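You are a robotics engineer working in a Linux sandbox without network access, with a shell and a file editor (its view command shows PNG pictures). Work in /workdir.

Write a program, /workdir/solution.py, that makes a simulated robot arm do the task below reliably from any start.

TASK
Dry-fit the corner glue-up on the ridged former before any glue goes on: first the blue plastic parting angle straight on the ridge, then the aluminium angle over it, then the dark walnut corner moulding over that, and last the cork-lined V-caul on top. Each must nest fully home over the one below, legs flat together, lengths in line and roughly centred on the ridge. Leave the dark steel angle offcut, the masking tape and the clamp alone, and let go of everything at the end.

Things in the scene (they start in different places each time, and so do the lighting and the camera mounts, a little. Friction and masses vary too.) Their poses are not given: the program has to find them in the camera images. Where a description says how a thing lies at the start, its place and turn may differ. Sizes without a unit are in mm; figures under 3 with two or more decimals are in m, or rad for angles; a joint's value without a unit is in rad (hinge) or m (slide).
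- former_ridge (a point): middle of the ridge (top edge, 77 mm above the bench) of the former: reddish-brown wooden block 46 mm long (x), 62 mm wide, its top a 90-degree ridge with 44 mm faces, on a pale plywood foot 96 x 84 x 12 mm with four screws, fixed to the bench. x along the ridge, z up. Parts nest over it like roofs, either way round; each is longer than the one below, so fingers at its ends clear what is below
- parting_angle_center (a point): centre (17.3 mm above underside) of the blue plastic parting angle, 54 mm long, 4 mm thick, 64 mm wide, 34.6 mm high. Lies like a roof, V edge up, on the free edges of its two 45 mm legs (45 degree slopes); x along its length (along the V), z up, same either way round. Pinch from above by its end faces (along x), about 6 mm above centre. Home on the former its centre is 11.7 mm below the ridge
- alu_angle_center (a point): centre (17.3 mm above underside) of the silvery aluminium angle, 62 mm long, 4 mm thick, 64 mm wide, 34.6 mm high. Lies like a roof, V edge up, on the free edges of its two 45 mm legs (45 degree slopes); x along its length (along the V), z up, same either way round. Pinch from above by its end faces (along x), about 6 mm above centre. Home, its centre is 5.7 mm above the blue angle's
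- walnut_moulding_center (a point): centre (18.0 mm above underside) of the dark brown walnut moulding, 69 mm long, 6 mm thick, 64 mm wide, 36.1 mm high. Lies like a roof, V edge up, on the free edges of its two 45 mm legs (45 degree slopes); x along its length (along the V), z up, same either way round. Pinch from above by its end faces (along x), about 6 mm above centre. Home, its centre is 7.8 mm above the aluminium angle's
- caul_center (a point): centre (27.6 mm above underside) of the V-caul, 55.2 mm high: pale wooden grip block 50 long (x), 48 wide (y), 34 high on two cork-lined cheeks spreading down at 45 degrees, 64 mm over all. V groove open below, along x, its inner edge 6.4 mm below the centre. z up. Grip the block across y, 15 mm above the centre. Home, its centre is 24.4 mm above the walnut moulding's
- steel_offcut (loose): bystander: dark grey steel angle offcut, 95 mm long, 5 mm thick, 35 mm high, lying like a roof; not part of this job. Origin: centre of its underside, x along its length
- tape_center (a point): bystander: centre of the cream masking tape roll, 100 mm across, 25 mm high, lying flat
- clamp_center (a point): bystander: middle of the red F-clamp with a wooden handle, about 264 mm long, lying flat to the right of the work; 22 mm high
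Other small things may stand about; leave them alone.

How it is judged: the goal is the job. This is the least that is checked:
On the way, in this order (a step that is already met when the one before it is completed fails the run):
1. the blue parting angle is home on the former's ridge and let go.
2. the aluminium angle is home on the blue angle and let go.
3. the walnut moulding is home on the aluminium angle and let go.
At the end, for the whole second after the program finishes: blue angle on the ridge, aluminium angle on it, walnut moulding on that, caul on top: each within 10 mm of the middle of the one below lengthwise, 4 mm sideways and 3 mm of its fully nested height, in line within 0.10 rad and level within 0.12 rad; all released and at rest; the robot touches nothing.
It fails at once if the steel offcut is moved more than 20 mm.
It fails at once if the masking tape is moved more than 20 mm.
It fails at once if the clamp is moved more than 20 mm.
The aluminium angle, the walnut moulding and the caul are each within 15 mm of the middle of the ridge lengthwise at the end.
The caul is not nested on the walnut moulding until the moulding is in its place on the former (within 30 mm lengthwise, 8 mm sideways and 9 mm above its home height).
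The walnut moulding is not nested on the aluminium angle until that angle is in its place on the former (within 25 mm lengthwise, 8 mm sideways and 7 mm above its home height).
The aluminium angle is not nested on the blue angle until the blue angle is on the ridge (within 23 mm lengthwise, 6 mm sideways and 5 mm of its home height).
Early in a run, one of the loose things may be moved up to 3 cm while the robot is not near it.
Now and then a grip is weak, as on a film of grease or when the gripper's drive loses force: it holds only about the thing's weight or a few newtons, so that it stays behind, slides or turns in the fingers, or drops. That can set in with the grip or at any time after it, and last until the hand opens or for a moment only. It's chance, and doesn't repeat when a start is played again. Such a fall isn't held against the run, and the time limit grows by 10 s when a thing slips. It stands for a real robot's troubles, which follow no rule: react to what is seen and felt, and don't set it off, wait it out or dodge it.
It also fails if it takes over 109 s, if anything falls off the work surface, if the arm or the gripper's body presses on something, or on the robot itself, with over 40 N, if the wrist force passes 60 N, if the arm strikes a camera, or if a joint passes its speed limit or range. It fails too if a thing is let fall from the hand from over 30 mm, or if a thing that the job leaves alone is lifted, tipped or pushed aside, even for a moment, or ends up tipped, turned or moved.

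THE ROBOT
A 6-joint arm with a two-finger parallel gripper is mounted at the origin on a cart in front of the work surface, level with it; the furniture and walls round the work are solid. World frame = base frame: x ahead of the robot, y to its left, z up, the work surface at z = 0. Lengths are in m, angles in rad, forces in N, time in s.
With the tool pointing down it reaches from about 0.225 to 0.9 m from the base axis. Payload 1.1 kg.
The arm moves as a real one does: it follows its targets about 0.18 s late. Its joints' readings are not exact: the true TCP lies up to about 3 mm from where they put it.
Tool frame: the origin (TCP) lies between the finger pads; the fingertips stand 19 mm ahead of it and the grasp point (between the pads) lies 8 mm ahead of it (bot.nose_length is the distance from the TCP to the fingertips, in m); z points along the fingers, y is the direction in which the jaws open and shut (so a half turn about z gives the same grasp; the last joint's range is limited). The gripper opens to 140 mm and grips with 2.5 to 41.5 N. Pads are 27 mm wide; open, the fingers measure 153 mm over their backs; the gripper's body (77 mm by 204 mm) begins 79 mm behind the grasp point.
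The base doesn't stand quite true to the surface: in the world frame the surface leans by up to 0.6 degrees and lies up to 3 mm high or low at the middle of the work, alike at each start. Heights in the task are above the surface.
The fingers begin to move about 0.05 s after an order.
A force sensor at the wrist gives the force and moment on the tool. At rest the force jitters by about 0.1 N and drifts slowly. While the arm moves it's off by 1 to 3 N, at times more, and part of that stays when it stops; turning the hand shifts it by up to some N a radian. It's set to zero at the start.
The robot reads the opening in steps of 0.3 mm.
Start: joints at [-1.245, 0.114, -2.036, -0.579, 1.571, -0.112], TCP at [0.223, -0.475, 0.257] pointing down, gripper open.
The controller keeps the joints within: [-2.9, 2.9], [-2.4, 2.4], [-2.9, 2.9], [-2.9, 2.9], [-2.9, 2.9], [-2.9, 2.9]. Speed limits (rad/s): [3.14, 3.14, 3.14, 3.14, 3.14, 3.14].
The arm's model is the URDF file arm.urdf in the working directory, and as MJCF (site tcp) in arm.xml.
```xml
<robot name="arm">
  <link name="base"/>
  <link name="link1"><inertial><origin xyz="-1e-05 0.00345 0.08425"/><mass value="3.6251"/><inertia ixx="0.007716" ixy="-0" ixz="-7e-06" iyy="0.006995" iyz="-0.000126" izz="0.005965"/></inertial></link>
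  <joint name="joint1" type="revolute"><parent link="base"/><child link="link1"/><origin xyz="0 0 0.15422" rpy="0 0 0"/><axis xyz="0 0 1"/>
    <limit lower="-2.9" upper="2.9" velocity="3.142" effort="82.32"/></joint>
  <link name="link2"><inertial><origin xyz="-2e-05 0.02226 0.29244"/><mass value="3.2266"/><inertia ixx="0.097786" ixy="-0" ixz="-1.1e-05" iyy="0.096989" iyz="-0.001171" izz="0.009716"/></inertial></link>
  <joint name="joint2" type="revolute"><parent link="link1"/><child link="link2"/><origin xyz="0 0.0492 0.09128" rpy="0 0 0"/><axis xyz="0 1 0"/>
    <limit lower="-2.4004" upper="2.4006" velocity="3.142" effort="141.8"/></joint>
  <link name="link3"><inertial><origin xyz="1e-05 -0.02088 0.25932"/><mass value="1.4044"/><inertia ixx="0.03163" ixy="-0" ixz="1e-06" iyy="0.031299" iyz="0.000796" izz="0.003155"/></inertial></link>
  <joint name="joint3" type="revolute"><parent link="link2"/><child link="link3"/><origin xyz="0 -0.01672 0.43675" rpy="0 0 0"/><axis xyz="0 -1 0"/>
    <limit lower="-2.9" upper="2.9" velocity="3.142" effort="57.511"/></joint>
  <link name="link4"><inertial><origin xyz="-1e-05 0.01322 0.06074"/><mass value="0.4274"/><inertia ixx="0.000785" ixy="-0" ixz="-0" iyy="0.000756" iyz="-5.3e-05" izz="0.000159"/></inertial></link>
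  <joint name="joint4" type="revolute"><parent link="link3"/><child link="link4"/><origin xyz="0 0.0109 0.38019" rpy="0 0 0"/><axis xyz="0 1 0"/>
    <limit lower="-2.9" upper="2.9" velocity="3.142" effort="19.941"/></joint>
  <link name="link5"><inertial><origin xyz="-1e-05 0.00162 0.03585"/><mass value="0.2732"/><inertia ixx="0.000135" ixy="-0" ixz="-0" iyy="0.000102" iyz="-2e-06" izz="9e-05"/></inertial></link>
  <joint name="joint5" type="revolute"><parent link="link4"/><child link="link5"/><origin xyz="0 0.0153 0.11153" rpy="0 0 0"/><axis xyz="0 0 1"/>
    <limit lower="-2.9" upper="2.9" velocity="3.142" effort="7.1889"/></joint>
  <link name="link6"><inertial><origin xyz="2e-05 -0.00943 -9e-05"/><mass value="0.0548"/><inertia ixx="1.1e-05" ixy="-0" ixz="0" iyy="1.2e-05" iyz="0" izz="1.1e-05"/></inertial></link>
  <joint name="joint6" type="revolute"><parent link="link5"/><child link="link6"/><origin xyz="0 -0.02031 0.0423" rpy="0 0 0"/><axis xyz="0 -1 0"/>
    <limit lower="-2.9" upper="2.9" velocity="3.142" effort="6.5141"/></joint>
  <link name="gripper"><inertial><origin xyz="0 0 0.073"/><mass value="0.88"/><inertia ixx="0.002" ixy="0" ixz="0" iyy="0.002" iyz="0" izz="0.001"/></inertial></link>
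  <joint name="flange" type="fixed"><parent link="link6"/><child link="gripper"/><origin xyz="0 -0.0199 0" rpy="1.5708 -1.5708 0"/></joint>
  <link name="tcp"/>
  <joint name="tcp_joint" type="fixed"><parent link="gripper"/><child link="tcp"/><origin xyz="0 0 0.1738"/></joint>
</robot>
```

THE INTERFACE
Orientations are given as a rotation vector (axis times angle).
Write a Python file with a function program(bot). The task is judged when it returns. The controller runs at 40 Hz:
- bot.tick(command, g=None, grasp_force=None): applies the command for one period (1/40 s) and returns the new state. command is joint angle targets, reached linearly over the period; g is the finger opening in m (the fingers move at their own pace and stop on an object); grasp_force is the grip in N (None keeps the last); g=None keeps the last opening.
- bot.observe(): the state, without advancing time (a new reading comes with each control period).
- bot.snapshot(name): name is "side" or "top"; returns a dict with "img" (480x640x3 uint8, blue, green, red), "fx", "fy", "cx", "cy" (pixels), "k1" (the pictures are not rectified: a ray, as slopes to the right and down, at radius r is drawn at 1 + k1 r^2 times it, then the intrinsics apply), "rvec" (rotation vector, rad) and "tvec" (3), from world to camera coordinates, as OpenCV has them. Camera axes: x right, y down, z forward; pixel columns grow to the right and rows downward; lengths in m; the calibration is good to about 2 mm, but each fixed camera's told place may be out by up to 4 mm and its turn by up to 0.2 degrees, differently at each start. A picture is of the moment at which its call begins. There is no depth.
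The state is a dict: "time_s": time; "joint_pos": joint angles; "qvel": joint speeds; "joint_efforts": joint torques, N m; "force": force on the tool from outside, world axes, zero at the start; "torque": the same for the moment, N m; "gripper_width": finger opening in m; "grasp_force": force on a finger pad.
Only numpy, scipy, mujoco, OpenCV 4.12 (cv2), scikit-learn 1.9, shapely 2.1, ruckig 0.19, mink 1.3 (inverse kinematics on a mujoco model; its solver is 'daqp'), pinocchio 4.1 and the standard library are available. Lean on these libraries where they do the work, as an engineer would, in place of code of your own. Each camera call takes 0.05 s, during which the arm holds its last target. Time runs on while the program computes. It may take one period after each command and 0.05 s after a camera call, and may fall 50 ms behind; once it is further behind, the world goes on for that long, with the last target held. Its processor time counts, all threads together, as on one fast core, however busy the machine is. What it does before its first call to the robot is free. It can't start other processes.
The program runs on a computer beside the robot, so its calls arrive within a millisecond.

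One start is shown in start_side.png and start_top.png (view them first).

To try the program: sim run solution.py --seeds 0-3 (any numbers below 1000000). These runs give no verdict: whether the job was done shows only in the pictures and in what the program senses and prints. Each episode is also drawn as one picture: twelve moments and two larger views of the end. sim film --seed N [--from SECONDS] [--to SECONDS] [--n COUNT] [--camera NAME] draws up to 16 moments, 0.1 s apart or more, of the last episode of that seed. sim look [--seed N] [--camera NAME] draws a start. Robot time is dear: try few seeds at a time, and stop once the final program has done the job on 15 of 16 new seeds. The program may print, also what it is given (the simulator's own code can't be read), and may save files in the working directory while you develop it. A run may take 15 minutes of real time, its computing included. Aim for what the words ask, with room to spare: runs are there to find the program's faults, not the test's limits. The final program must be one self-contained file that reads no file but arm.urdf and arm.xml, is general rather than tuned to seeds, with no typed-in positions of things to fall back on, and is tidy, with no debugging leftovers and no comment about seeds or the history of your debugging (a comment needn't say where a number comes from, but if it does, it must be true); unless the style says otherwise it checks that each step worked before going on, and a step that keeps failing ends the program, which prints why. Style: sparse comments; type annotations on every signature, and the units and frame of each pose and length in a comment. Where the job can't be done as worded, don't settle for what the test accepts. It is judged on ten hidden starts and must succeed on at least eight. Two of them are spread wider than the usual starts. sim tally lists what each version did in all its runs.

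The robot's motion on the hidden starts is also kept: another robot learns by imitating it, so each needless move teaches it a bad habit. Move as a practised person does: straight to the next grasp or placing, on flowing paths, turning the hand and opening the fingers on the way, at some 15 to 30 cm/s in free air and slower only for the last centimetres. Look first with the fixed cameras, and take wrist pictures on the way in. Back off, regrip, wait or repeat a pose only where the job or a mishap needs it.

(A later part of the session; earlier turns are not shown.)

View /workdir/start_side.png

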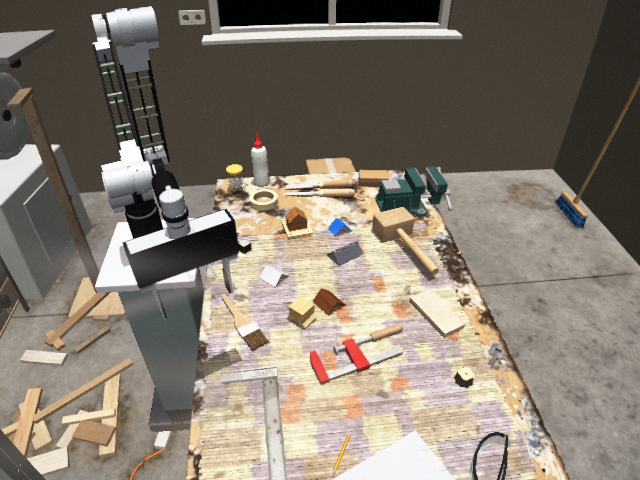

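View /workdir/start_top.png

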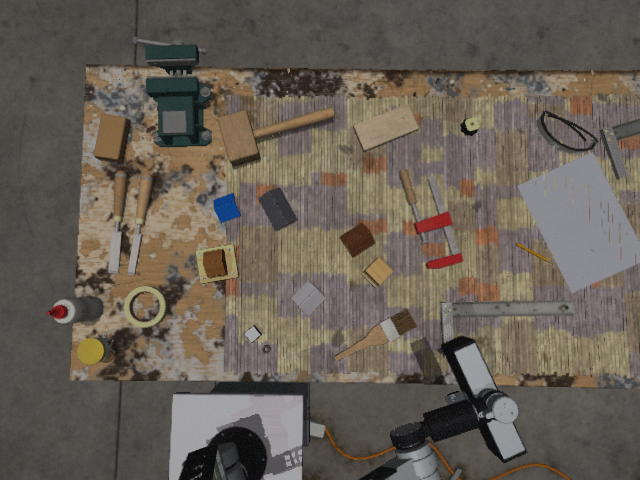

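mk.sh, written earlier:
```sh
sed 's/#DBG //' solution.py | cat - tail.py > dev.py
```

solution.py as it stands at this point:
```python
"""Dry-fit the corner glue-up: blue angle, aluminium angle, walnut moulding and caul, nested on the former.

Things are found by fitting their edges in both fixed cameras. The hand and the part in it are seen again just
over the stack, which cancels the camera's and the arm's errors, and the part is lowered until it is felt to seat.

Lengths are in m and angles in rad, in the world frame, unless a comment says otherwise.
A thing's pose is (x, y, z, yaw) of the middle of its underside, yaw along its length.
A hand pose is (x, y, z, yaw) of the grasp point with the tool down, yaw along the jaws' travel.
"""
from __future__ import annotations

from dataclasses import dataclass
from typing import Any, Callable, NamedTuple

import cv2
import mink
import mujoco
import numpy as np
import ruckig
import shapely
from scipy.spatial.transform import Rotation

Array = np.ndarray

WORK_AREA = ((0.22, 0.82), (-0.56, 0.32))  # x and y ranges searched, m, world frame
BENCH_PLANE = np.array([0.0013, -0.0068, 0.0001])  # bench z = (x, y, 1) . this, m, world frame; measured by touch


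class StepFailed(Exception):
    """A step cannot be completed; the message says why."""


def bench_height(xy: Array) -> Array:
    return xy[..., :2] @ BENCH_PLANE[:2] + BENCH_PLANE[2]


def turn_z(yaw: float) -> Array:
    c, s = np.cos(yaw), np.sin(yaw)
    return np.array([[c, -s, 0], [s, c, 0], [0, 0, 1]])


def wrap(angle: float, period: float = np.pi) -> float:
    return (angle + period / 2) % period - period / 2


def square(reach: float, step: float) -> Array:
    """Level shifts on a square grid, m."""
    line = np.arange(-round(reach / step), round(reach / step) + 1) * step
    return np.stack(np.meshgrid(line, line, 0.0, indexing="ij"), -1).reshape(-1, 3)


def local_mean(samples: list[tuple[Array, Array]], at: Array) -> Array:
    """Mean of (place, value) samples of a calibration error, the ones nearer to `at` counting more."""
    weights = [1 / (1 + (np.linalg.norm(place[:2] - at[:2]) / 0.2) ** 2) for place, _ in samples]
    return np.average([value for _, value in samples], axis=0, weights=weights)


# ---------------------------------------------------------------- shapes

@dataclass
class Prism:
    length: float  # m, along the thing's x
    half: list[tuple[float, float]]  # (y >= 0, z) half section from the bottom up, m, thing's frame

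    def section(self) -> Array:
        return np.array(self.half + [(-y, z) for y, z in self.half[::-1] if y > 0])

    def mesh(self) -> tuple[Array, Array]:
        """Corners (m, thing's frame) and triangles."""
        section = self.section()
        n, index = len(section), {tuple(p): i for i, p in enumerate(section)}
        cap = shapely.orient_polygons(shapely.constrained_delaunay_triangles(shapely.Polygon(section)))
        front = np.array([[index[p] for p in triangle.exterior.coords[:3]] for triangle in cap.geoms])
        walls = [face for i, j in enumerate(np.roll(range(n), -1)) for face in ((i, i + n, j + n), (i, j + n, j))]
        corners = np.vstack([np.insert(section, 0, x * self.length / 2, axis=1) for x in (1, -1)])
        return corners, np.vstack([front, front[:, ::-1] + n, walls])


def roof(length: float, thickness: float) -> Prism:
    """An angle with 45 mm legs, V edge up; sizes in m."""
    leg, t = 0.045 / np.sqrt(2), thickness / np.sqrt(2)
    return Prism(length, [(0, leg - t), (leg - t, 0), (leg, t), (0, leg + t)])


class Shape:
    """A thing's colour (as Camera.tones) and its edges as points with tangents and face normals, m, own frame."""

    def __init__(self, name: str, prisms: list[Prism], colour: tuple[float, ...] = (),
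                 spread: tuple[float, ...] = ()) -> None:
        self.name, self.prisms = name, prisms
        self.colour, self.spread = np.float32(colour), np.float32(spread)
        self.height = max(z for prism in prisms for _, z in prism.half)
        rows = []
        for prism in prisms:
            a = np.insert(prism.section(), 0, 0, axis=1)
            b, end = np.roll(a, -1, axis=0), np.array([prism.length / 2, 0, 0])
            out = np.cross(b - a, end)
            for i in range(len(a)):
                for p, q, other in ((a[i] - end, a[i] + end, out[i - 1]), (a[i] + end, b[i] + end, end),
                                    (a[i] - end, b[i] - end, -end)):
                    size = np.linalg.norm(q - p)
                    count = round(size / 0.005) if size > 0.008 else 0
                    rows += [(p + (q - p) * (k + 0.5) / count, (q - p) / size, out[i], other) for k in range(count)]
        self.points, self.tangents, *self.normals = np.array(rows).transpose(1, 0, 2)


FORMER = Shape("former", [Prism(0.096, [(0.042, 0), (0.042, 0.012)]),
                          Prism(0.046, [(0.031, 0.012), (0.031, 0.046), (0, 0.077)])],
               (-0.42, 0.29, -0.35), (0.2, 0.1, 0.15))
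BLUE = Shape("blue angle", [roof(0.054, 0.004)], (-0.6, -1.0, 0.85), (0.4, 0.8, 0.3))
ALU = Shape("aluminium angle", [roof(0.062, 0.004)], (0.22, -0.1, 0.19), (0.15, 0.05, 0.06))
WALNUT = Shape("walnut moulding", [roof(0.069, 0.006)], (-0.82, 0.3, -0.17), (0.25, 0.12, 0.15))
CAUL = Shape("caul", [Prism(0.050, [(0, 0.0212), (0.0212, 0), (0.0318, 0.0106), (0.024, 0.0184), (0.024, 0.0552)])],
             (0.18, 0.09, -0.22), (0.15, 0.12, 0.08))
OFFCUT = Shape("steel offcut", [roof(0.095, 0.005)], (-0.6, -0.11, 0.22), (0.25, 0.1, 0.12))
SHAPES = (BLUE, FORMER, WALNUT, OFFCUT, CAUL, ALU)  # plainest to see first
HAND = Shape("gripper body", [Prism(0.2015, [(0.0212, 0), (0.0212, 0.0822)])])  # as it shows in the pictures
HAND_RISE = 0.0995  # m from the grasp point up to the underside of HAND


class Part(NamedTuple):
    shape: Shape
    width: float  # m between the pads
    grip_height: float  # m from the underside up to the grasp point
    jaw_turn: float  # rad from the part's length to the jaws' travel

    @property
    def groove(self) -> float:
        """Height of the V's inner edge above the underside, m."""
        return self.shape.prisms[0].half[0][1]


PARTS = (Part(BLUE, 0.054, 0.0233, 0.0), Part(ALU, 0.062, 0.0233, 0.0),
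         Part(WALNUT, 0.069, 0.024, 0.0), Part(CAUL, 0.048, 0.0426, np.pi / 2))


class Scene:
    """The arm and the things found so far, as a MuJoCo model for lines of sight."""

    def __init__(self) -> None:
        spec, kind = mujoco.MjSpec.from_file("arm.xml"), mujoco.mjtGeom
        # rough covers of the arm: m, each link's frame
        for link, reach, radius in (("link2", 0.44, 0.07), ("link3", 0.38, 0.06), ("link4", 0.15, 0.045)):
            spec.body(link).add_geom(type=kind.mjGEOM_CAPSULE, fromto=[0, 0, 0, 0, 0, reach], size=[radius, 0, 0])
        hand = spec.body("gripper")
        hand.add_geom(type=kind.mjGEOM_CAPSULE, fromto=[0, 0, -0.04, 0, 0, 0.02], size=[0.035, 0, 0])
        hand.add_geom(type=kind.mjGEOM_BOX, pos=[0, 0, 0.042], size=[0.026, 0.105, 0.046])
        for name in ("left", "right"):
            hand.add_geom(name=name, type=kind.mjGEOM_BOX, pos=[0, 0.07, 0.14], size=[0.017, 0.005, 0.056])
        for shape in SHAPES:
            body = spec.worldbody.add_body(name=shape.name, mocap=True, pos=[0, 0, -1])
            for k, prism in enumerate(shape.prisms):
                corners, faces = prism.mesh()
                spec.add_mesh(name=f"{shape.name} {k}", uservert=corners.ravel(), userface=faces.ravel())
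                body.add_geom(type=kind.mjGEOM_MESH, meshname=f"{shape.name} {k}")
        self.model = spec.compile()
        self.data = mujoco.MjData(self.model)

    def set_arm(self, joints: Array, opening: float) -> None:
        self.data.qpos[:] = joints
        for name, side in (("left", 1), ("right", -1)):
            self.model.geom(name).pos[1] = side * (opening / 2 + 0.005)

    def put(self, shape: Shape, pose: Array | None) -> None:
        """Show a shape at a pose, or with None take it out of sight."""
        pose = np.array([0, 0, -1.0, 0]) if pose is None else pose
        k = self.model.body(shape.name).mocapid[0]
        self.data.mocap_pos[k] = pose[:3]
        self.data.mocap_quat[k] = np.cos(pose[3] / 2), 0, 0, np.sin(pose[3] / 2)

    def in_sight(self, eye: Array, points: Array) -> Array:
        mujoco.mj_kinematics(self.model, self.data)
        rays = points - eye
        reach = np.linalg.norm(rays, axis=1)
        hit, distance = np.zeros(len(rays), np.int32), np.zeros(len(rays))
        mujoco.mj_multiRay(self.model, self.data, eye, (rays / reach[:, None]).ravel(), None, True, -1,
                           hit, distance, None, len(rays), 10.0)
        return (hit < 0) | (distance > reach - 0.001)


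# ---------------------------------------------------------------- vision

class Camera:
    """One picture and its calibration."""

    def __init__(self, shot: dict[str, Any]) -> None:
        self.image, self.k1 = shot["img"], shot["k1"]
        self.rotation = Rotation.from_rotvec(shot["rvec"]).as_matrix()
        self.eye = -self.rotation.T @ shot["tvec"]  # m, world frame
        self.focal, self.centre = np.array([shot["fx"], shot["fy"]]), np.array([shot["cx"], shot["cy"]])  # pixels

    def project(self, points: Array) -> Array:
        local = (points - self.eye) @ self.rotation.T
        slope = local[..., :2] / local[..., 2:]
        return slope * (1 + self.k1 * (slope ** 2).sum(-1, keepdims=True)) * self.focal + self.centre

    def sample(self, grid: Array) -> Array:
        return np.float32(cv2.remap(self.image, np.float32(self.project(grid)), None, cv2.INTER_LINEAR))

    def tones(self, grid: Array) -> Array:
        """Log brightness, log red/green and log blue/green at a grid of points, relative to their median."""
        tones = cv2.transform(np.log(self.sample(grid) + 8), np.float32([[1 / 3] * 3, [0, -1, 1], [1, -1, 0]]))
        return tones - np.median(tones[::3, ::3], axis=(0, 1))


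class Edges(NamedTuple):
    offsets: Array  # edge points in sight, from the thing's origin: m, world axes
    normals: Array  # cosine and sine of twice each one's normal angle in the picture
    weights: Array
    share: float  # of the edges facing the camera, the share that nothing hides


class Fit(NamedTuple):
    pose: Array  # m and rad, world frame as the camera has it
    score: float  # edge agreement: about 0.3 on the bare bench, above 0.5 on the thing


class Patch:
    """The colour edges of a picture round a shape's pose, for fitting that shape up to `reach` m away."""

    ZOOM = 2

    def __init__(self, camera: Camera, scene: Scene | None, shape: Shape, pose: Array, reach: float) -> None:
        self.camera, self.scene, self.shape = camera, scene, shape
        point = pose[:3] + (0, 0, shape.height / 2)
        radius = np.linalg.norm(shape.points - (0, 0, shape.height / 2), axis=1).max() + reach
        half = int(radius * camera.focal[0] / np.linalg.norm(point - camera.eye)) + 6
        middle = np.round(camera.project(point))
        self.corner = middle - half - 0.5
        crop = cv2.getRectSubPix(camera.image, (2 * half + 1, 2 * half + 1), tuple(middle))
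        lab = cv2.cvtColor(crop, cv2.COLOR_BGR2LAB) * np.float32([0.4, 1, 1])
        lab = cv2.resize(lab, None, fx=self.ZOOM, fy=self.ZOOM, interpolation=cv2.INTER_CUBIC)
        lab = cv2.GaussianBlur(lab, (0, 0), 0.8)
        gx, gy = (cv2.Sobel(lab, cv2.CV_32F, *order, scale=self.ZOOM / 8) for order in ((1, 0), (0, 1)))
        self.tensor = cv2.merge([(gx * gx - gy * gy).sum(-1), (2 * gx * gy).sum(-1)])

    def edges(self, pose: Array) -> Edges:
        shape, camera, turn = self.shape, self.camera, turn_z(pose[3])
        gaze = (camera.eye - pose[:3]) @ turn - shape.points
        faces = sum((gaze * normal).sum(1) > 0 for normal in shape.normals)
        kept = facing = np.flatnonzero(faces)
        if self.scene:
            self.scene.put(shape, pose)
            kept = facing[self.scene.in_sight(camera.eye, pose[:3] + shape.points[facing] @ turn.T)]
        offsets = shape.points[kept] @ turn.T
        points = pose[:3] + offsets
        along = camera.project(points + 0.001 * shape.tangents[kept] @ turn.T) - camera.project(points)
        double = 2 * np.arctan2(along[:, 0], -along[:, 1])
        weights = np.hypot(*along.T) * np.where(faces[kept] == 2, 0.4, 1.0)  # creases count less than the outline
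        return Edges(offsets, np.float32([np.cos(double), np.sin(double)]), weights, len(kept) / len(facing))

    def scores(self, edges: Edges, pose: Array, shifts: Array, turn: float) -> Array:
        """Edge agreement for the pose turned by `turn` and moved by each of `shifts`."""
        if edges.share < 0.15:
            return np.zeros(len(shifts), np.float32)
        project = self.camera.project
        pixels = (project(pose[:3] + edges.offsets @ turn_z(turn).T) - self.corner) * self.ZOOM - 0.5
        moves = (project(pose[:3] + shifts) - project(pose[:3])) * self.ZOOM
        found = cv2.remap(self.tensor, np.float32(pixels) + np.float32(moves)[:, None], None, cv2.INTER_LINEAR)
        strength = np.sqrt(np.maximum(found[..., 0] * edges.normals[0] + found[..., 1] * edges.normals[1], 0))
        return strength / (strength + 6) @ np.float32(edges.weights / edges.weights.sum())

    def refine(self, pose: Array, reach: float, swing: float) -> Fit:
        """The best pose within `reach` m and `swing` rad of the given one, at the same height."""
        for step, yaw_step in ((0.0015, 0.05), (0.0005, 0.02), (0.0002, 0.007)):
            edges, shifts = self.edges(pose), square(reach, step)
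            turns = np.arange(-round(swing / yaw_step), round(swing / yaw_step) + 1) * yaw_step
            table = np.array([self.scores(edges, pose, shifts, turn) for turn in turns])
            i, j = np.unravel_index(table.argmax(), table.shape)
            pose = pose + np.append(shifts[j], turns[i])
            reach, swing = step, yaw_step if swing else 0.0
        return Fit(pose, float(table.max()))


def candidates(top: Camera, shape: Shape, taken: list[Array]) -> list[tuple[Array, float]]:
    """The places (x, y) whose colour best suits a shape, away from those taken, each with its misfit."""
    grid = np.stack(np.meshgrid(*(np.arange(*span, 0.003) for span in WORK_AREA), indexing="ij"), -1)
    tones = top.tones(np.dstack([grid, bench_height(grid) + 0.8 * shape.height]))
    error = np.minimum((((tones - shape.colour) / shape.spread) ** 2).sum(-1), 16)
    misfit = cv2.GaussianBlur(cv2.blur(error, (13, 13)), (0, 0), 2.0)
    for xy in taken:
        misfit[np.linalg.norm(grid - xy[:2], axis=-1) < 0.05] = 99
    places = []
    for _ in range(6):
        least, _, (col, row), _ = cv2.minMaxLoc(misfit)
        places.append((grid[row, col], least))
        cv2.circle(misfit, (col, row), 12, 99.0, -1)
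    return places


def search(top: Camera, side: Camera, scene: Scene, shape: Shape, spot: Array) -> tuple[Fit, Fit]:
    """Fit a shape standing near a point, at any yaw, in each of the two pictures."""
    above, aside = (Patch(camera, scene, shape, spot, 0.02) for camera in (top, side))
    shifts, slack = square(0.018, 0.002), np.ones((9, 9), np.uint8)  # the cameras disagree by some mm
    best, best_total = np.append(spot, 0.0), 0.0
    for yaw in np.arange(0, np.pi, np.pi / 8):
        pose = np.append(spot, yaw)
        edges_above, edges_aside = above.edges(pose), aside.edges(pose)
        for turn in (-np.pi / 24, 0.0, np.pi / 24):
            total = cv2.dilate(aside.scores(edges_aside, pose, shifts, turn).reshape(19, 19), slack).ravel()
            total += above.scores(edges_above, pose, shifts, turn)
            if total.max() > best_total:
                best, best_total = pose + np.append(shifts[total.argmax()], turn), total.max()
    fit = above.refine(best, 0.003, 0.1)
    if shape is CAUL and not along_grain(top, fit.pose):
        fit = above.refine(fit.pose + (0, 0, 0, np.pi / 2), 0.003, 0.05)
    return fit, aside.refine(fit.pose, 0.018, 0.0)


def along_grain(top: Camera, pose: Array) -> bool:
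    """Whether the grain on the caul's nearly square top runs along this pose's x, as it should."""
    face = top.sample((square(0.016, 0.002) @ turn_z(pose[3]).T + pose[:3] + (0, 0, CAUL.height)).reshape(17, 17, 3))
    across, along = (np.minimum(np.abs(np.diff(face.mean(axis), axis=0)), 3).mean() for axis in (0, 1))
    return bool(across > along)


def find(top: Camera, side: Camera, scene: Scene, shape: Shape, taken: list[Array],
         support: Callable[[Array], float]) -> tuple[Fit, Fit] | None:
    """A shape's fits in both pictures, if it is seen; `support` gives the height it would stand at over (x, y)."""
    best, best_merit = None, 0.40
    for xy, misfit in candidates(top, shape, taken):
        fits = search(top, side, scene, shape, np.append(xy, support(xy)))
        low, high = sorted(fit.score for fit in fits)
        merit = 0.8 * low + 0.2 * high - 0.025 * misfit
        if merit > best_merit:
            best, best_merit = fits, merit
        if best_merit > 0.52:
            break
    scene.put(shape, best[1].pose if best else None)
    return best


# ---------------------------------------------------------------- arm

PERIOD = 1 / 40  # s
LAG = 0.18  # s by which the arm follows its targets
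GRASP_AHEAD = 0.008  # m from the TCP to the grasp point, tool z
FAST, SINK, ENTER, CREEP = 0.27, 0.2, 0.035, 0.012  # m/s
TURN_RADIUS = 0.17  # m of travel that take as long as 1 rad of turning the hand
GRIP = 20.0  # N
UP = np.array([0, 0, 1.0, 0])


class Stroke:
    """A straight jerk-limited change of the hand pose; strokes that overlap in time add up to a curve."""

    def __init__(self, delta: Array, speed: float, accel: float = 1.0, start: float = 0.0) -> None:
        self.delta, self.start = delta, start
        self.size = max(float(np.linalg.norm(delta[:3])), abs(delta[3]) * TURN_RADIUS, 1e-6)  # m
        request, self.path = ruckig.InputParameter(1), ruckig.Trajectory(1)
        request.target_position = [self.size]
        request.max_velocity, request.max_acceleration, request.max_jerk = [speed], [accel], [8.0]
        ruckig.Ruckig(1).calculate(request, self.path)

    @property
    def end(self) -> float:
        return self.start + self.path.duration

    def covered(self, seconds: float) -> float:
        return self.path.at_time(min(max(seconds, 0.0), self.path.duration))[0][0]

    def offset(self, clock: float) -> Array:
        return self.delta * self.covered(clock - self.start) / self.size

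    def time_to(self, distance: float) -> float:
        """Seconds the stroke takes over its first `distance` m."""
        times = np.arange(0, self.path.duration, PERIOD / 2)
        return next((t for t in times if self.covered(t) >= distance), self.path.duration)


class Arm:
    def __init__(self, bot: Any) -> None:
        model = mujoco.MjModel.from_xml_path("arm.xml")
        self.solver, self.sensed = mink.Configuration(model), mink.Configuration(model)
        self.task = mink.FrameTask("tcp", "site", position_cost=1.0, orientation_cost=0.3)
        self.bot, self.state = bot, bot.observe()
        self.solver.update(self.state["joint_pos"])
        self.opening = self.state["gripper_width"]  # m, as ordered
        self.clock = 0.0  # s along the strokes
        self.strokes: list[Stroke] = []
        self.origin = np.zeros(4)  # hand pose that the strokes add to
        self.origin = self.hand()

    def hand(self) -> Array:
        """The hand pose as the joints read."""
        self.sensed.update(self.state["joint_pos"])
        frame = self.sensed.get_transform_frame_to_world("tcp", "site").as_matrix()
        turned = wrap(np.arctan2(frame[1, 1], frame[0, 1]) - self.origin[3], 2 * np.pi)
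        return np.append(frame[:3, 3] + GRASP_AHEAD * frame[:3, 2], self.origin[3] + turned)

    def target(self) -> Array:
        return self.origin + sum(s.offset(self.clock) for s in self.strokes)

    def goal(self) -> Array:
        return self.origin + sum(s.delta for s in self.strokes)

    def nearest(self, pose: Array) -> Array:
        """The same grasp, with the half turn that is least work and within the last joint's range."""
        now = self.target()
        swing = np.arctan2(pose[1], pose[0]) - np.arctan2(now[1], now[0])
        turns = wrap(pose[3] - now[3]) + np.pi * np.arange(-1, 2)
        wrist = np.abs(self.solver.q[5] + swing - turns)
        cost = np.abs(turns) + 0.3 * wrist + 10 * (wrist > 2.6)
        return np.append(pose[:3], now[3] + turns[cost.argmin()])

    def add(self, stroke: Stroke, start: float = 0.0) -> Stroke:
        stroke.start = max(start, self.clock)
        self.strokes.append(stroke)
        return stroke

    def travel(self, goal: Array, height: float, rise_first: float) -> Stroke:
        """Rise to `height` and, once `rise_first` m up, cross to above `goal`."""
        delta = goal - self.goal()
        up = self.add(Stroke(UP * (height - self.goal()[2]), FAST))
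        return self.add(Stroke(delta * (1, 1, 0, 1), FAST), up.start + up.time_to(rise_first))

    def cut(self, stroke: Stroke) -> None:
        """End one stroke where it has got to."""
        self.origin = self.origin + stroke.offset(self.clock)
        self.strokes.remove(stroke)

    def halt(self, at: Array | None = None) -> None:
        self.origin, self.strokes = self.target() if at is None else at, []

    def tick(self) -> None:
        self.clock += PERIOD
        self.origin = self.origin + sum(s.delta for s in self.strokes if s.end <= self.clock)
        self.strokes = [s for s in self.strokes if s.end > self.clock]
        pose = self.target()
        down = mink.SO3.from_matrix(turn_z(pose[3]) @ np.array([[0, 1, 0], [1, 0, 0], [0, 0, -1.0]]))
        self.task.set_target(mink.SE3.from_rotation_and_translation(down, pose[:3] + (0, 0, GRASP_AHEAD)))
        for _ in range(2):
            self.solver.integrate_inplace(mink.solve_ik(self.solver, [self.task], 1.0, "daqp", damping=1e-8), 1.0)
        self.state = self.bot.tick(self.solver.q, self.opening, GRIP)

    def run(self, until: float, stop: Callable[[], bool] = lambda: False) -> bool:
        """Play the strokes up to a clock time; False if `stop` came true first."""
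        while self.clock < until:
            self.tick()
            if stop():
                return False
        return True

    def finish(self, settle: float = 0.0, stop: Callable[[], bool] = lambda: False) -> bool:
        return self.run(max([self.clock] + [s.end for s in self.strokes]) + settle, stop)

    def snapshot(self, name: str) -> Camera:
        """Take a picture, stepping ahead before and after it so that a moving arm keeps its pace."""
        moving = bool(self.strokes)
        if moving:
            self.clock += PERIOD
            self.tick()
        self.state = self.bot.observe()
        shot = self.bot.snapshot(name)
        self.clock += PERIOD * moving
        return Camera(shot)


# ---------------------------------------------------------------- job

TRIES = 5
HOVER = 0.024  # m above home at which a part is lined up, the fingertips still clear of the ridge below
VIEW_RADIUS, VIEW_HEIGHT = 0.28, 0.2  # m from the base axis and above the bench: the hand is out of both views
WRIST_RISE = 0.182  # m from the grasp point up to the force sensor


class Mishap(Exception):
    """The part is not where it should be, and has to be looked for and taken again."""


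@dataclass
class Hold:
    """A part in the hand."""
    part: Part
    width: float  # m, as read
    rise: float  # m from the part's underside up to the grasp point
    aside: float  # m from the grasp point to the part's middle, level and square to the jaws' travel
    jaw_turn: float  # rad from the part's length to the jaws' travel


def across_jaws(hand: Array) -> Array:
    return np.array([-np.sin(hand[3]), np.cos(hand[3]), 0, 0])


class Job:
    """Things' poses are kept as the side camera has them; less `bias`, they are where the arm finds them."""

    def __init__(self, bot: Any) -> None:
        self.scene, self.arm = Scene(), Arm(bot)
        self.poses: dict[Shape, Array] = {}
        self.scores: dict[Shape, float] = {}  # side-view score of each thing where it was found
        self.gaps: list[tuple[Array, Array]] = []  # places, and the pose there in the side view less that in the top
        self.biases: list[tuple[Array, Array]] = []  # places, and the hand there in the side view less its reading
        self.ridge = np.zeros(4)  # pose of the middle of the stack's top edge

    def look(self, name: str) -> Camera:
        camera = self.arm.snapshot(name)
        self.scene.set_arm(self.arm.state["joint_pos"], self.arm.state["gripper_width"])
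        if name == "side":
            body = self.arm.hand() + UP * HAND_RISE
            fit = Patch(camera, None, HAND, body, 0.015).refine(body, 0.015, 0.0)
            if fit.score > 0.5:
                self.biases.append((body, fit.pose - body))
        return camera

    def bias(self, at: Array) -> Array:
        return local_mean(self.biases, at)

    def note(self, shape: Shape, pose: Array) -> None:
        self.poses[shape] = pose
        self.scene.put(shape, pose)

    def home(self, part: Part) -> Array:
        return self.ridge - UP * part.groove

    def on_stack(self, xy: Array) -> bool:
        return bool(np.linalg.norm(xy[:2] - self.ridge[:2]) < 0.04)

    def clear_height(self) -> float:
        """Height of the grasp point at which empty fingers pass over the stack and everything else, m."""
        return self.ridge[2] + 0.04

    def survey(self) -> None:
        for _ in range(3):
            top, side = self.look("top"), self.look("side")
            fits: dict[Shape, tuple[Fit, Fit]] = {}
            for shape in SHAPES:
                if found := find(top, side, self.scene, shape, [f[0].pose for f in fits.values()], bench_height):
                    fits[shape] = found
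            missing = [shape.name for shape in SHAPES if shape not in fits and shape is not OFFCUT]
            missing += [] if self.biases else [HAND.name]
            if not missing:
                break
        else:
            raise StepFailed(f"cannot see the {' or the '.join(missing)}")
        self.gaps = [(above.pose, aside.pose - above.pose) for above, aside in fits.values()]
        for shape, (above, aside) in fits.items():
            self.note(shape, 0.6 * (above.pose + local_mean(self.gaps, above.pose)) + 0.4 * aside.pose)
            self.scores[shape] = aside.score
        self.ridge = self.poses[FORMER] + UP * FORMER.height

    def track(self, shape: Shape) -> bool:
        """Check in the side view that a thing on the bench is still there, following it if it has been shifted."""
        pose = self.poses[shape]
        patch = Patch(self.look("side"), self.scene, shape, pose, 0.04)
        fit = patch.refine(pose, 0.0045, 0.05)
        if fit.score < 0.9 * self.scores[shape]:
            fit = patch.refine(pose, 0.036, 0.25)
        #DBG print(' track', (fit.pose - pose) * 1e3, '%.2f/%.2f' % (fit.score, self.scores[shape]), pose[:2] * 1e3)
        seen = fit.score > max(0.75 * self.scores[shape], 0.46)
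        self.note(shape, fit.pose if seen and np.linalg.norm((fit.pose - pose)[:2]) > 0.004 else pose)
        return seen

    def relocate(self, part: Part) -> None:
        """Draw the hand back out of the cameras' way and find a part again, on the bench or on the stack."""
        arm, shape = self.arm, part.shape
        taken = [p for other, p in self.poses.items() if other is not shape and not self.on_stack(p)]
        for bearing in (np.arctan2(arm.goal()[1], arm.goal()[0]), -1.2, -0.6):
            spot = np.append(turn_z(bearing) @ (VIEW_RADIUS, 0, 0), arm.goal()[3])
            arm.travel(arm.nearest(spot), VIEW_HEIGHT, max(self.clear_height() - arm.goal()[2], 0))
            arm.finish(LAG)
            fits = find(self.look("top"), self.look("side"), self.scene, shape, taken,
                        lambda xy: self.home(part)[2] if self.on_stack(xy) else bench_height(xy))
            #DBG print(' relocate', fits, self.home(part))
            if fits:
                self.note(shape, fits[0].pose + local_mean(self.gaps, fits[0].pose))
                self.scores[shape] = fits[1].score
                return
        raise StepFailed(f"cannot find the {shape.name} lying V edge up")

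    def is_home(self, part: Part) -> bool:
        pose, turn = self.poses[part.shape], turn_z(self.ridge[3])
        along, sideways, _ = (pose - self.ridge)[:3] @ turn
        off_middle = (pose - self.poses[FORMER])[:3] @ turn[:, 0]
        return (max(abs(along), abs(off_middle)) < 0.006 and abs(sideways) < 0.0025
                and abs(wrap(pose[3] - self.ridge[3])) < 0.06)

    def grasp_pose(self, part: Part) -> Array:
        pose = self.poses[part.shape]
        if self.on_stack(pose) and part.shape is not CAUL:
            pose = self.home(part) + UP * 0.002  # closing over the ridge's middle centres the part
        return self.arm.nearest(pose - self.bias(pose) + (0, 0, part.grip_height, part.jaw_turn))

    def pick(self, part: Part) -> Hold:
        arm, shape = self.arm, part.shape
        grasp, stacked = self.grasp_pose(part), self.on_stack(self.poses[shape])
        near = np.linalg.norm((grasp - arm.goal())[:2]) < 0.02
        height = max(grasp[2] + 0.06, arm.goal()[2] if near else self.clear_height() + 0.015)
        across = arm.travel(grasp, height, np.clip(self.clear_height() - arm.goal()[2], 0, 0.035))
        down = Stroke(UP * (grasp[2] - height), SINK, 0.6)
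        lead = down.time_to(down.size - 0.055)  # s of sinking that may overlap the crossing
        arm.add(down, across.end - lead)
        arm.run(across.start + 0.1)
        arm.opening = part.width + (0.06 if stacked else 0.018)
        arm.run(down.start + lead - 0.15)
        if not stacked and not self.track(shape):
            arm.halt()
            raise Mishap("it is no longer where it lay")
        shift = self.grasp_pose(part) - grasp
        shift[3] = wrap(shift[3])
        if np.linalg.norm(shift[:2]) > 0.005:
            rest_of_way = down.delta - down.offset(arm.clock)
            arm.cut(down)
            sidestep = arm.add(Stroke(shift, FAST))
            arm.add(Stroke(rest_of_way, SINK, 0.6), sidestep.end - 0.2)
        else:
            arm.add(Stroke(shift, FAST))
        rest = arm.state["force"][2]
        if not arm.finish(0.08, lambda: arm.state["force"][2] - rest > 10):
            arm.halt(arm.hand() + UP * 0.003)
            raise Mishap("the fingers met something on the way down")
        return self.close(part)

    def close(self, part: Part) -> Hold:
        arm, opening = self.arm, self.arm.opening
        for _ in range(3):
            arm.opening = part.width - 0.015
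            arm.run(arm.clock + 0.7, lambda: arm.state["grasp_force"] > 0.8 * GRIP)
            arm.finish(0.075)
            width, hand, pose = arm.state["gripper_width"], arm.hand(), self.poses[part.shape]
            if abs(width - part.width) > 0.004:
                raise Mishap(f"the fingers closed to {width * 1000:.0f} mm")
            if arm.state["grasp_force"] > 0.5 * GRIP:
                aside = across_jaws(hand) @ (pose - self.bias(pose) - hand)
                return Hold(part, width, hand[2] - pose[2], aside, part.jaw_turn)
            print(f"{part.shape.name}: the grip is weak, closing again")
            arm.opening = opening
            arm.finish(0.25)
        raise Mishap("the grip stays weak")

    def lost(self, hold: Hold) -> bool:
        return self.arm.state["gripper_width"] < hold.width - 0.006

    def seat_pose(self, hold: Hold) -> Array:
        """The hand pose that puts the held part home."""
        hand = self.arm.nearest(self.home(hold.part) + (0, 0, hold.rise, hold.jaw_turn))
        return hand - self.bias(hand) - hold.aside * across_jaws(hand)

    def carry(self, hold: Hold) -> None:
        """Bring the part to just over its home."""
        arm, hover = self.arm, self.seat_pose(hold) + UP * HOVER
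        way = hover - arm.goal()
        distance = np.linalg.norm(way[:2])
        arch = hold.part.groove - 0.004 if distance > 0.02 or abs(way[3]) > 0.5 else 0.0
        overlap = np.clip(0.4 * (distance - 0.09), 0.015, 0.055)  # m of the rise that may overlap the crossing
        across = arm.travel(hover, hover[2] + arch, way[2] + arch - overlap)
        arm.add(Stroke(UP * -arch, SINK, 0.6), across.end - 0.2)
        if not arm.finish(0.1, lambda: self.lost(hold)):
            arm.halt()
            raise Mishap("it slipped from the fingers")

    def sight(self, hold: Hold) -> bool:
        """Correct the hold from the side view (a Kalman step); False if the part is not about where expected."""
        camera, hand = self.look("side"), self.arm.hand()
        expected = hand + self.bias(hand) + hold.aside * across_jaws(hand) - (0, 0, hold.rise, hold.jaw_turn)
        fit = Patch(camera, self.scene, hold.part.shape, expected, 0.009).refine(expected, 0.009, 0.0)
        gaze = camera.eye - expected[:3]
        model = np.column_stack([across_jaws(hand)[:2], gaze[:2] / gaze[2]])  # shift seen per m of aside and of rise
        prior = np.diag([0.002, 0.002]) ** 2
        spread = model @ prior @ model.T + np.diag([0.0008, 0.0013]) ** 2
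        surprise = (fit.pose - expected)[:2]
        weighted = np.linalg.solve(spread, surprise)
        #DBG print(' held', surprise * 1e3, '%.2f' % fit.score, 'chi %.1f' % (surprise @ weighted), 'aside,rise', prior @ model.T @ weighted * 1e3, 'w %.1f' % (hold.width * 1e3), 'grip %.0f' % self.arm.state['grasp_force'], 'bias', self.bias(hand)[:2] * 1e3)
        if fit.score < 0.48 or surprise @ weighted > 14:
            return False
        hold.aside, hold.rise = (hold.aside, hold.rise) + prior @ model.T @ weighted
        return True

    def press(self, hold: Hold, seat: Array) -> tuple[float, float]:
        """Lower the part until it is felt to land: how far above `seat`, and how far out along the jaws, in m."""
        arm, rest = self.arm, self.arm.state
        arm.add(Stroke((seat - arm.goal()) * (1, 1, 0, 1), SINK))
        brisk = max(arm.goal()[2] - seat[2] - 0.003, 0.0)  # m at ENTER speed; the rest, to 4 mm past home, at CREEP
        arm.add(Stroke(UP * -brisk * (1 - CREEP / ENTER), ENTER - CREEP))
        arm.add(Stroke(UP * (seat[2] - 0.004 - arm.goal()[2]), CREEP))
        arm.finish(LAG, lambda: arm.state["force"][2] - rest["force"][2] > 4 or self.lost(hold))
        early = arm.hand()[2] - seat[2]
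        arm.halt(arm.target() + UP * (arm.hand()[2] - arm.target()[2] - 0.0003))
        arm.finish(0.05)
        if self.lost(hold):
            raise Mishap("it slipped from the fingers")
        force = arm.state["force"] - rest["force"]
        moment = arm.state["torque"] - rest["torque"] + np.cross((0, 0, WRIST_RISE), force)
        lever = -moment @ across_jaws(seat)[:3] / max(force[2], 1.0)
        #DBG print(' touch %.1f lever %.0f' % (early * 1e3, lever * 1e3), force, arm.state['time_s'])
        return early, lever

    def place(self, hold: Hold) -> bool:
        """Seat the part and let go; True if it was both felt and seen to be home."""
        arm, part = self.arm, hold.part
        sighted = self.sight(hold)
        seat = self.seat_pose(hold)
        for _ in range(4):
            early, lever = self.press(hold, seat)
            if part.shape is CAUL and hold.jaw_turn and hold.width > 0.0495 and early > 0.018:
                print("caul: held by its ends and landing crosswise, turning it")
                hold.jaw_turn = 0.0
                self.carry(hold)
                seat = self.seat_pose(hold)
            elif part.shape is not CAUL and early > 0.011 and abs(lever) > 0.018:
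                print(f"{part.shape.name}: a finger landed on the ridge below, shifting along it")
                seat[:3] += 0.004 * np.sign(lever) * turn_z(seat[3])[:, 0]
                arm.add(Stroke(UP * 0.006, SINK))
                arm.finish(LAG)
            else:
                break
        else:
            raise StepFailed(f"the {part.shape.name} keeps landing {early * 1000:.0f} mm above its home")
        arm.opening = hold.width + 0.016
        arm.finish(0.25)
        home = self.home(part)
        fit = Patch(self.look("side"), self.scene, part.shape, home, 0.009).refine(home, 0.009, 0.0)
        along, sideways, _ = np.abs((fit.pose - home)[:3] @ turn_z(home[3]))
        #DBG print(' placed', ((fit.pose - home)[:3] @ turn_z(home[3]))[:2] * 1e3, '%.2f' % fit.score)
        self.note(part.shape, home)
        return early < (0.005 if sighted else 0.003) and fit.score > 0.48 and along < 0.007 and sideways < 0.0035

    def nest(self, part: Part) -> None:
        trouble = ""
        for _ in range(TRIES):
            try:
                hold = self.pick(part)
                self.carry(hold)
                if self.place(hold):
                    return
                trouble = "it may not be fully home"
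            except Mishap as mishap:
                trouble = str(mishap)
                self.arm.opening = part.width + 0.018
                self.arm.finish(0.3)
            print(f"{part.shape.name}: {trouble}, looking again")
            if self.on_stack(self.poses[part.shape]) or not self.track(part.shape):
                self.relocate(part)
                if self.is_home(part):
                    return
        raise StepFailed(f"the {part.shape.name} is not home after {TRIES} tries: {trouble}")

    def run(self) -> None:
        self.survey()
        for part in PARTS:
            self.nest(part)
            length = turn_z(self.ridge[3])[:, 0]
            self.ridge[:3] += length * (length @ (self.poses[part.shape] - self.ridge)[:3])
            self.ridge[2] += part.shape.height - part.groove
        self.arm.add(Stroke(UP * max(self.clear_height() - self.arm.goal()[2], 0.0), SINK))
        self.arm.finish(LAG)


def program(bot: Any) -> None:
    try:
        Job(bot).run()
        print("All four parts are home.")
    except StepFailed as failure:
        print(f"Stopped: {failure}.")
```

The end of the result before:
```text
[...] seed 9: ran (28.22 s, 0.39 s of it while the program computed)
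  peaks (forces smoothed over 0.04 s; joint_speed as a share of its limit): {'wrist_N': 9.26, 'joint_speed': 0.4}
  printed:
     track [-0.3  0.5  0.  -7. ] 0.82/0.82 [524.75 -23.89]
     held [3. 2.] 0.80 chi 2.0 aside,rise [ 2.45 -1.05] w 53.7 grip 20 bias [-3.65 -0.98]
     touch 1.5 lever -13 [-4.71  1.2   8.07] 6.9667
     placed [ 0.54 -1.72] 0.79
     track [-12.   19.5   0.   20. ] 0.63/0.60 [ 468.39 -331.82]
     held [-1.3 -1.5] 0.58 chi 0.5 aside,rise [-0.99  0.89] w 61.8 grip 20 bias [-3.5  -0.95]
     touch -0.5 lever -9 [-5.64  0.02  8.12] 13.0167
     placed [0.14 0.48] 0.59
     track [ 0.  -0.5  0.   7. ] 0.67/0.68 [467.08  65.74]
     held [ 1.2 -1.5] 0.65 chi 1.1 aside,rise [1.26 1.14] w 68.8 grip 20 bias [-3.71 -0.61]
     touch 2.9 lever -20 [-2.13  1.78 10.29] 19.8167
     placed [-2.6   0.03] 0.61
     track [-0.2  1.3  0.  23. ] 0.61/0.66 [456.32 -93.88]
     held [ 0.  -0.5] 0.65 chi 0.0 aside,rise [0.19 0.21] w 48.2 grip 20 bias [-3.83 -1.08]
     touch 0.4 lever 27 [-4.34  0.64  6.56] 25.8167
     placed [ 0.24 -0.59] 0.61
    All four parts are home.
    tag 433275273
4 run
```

```bash
cd /workdir; cat > ed.py <<'E'
class Ed:
    def __enter__(s): s.t=open('/workdir/solution.py').read(); return s
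    def __call__(s,a,b): assert s.t.count(a)==1,(s.t.count(a),a); s.t=s.t.replace(a,b)
    def __exit__(s,e,*a):
        if not e: open('/workdir/solution.py','w').write(s.t)
E
python - <<'E'
from ed import Ed
with Ed() as rep:
    rep('''    rise: float  # m from the part's underside up to the grasp point
    aside: float  # m from the grasp point to the part's middle, level and square to the jaws' travel
    jaw_turn: float  # rad from the part's length to the jaws' travel


def across_jaws(hand: Array) -> Array:
    return np.array([-np.sin(hand[3]), np.cos(hand[3]), 0, 0])
''','''    offset: Array  # m from the grasp point to the part's origin: along the jaws' travel, across it, and up
    jaw_turn: float  # rad from the part's length to the jaws' travel

    def relative(self, yaw: float) -> Array:
        """The part's pose less the hand's, with the hand at this yaw."""
        return np.append(turn_z(yaw) @ self.offset, -self.jaw_turn)
''')
    rep('''                aside = across_jaws(hand) @ (pose - self.bias(pose) - hand)
                return Hold(part, width, hand[2] - pose[2], aside, part.jaw_turn)
''','''                offset = (pose - self.bias(pose) - hand)[:3] @ turn_z(hand[3])
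                return Hold(part, width, offset * (0, 1, 1), part.jaw_turn)
''')
    rep('''        hand = self.arm.nearest(self.home(hold.part) + (0, 0, hold.rise, hold.jaw_turn))
        return hand - self.bias(hand) - hold.aside * across_jaws(hand)
''','''        hand = self.arm.nearest(self.home(hold.part) + (0, 0, 0, hold.jaw_turn))
        return hand - self.bias(hand) - hold.relative(hand[3]) * (1, 1, 1, 0)
''')
    rep('hold.aside * across_jaws(hand) - (0, 0, hold.rise, hold.jaw_turn)','hold.relative(hand[3])')
    rep('''        model = np.column_stack([across_jaws(hand)[:2], gaze[:2] / gaze[2]])  # shift seen per m of aside and of rise
        prior = np.diag([0.002, 0.002]) ** 2
''','''        model = np.column_stack([np.eye(2), -gaze[:2] / gaze[2]]) @ turn_z(hand[3])  # level shift seen per offset
        prior = np.diag([0.0009, 0.002, 0.002]) ** 2
''')
    rep('np.diag([0.0008, 0.0013])','np.diag([0.0007, 0.0012])')
    rep("hold.aside, hold.rise = (hold.aside, hold.rise) + prior","hold.offset += prior")
    rep("'aside,rise'","'off'")
    rep("-moment @ across_jaws(seat)[:3]","-moment @ turn_z(seat[3])[:, 1]")
    rep("early > 0.011 and abs(lever) > 0.018","sighted and early > 0.011")
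    rep("(0.005 if sighted else 0.003) and fit.score > 0.48 and along < 0.007 and sideways < 0.0035","(0.008 if sighted else 0.003) and fit.score > 0.48 and along < 0.007 and sideways < 0.003")
E
cat > inj.py <<'E'

_DELAYS=DELAYS
_tick=_Spy.tick
def _t2(s,q,g=None,f=None):
    st=s.b.observe();w=st['gripper_width']
    if not hasattr(s,'done'): s.done=set();s.n=0;s.open=0
    k=min(range(4),key=lambda i:abs(PARTS[i].width-w))
    s.n=s.n+1 if st['grasp_force']>2 else 0
    if s.n and k not in s.done and _DELAYS[k] and s.n>_DELAYS[k]*40: s.done.add(k);s.open=5;s.w=w;print('DROP',k,st['time_s'])
    if s.open: s.open-=1;g=s.w+.004
    return _tick(s,q,g,f)
_Spy.tick=_t2
E
cat > mki.sh <<'E'
sh mk.sh; sed "s/=DELAYS/=$1/" inj.py | cat dev.py - > devi.py
E
sh mki.sh '[1.1,0.45,1.3,1.1]'; sim run devi.py --seeds 10,12
```

```text
seed 10: ran (46.1 s, 0.62 s of it while the program computed)
  peaks (forces smoothed over 0.04 s; joint_speed as a share of its limit): {'wrist_N': 16.93, 'joint_speed': 0.54}
  printed:
     track [-0.3 -0.2  0.  20. ] 0.84/0.85 [ 599.83 -286.6 ]
    DROP 0 4.525
    blue angle: it slipped from the fingers, looking again
     track [-37.  14.   0. 270.] 0.40/0.85 [ 599.83 -286.6 ]
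     relocate (Fit(pose=array([ 0.55, -0.27,  0.  ,  0.09]), score=0.7793757915496826), Fit(pose=array([ 0.55, -0.27,  0.  ,  0.09]), score=0.8328851461410522)) [ 0.44 -0.24  0.05  1.16]
     track [  0.2   0.5   0.  -13. ] 0.84/0.83 [ 546.23 -271.35]
     held [1. 0.] 0.80 chi 0.3 off [-0.11  0.9   0.19] w 53.7 grip 20 bias [-0.67  3.6 ]
     touch 0.4 lever -4 [-7.32  5.73 17.17] 12.55
     placed [0.46 0.2 ] 0.77
     track [-0.7  0.7  0.   0. ] 0.70/0.68 [466.46 -84.65]
    DROP 1 15.625
    aluminium angle: it slipped from the fingers, looking again
     track [-6.4  3.8  0.  11. ] 0.67/0.68 [466.46 -84.65]
     track [-1.7  0.5  0.   7. ] 0.70/0.68 [460.06 -80.85]
     held [-2.3  1.7] 0.68 chi 1.5 off [ 0.06 -2.22  0.6 ] w 61.8 grip 20 bias [-0.76  3.95]
     touch 1.2 lever -15 [-8.2   3.93 16.14] 20.825
     placed [-0.08  0.18] 0.67
     track [-0.4 -0.6  0.  14. ] 0.64/0.72 [673.32 -83.56]
    DROP 2 24.975
    walnut moulding: it slipped from the fingers, looking again
     track [-33.5  21.3   0.  220. ] 0.32/0.72 [673.32 -83.56]
     relocate (Fit(pose=array([ 0.53, -0.16,  0.  ,  1.81]), score=0.6368666887283325), Fit(pose=array([ 0.53, -0.15,  0.  ,  1.81]), score=0.616743803024292)) [ 0.44 -0.24  0.06  1.16]
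     track [-0.2 -0.2  0.  -7. ] 0.52/0.62 [ 530.13 -154.16]
     held [-1.2 -0.7] 0.59 chi 0.5 off [ 0.21 -1.01 -0.66] w 68.8 grip 20 bias [-0.72  4.32]
     touch 0.6 lever -20 [-8.45  4.04 12.78] 32.525
     placed [1.83 0.8 ] 0.50
     track [-16.7   1.    0.  -30. ] 0.49/0.53 [463.48  45.4 ]
    DROP 3 36.925
    caul: it slipped from the fingers, looking again
     track [ 0.   3.5  0.  23. ] 0.46/0.53 [446.78  46.4 ]
     relocate (Fit(pose=array([ 0.4 , -0.14,  0.  ,  1.83]), score=0.6330611109733582), Fit(pose=array([ 0.4 , -0.13,  0.  ,  1.83]), score=0.6294518709182739)) [ 0.44 -0.24  0.08  1.16]
     track [ -0.8  -0.8   0.  -33. ] 0.68/0.63 [ 400.87 -134.38]
     held [ 1.  -0.4] 0.62 chi 0.7 off [-0.52 -0.56 -0.47] w 48.0 grip 20 bias [-0.8   4.41]
     touch 0.1 lever 34 [-7.87  4.84 16.7 ] 43.675
     placed [-1.11 -0.7 ] 0.67
    All four parts are home.
    tag 4090783371
seed 12: ran (40.65 s, 0.55 s of it while the program computed)
  peaks (forces smoothed over 0.04 s; joint_speed as a share of its limit): {'wrist_N': 12.24, 'joint_speed': 0.59}
  printed:
     track [  0.    1.2   0.  -20. ] 0.82/0.83 [613.01  62.31]
    DROP 0 5.1833
    blue angle: it slipped from the fingers, looking again
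     track [-37.9  34.1   0.  139. ] 0.00/0.83 [613.01  62.31]
     relocate (Fit(pose=array([ 0.6 , -0.02,  0.  ,  0.36]), score=0.7840204834938049), Fit(pose=array([ 0.59, -0.03,  0.  ,  0.36]), score=0.8392683267593384)) [ 0.51 -0.21  0.05  1.19]
     track [ 0.  -0.2  0.   0. ] 0.85/0.84 [593.53 -29.92]
     held [1.8 0.8] 0.85 chi 0.9 off [-0.25  1.5   0.83] w 53.7 grip 20 bias [-4.41 -2.76]
     touch 1.4 lever -19 [-7.83  3.09 13.52] 12.9833
     placed [1.56 0.41] 0.83
     track [  1.  -23.2   0.  -60. ] 0.78/0.71 [527.06 -83.25]
    DROP 1 16.4833
    aluminium angle: it slipped from the fingers, looking again
     track [-2.5  2.3  0.  70. ] 0.77/0.71 [ 528.06 -106.45]
     track [-2.3  1.9  0.  57. ] 0.76/0.71 [ 528.06 -106.45]
     held [ 3.  -0.7] 0.69 chi 2.2 off [-0.19  2.75  0.17] w 62.9 grip 20 bias [-4.62 -2.48]
     touch 1.6 lever 1 [-5.96  3.44 12.11] 21.6833
     placed [ 1.41 -0.3 ] 0.75
     track [0.3 0.  0.  0. ] 0.68/0.72 [ 628.59 -259.75]
    DROP 2 25.3083
    walnut moulding: it slipped from the fingers, looking again
     track [ 31.7  21.7   0.  -23. ] 0.35/0.72 [ 628.59 -259.75]
     relocate (Fit(pose=array([ 0.6 , -0.27,  0.  ,  0.03]), score=0.47436410188674927), Fit(pose=array([ 0.6 , -0.28,  0.  ,  0.03]), score=0.5936735272407532)) [ 0.51 -0.21  0.06  1.19]
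     track [  4.7  -2.3   0.  -43. ] 0.54/0.59 [ 596.72 -276.04]
    walnut moulding: the fingers closed to 54 mm, looking again
     track [-8.8  0.4  0.  13. ] 0.55/0.59 [ 601.42 -278.34]
     track [-1.8 -0.2  0.  36. ] 0.53/0.59 [ 592.62 -277.94]
    walnut moulding: the fingers closed to 54 mm, looking again
     track [-9.   0.2  0.  20. ] 0.54/0.59 [ 592.62 -277.94]
     track [-1.5 -0.8  0.  27. ] 0.53/0.59 [ 583.62 -277.74]
    walnut moulding: the fingers closed to 54 mm, looking again
     track [ -6.4  -0.4   0.  -16. ] 0.55/0.59 [ 583.62 -277.74]
     track [-2.5  0.3  0.   0. ] 0.55/0.59 [ 577.22 -278.14]
    walnut moulding: the fingers closed to 54 mm, looking again
     track [-5.2 -0.2  0.   7. ] 0.54/0.59 [ 577.22 -278.14]
    Stopped: the walnut moulding is not home after 5 tries: the fingers closed to 54 mm.
    tag 926142638
seed 10 drawn, picture: /workdir/pics/film_27_10.png
seed 12 drawn, picture: /workdir/pics/film_27_12.png
2 run
```

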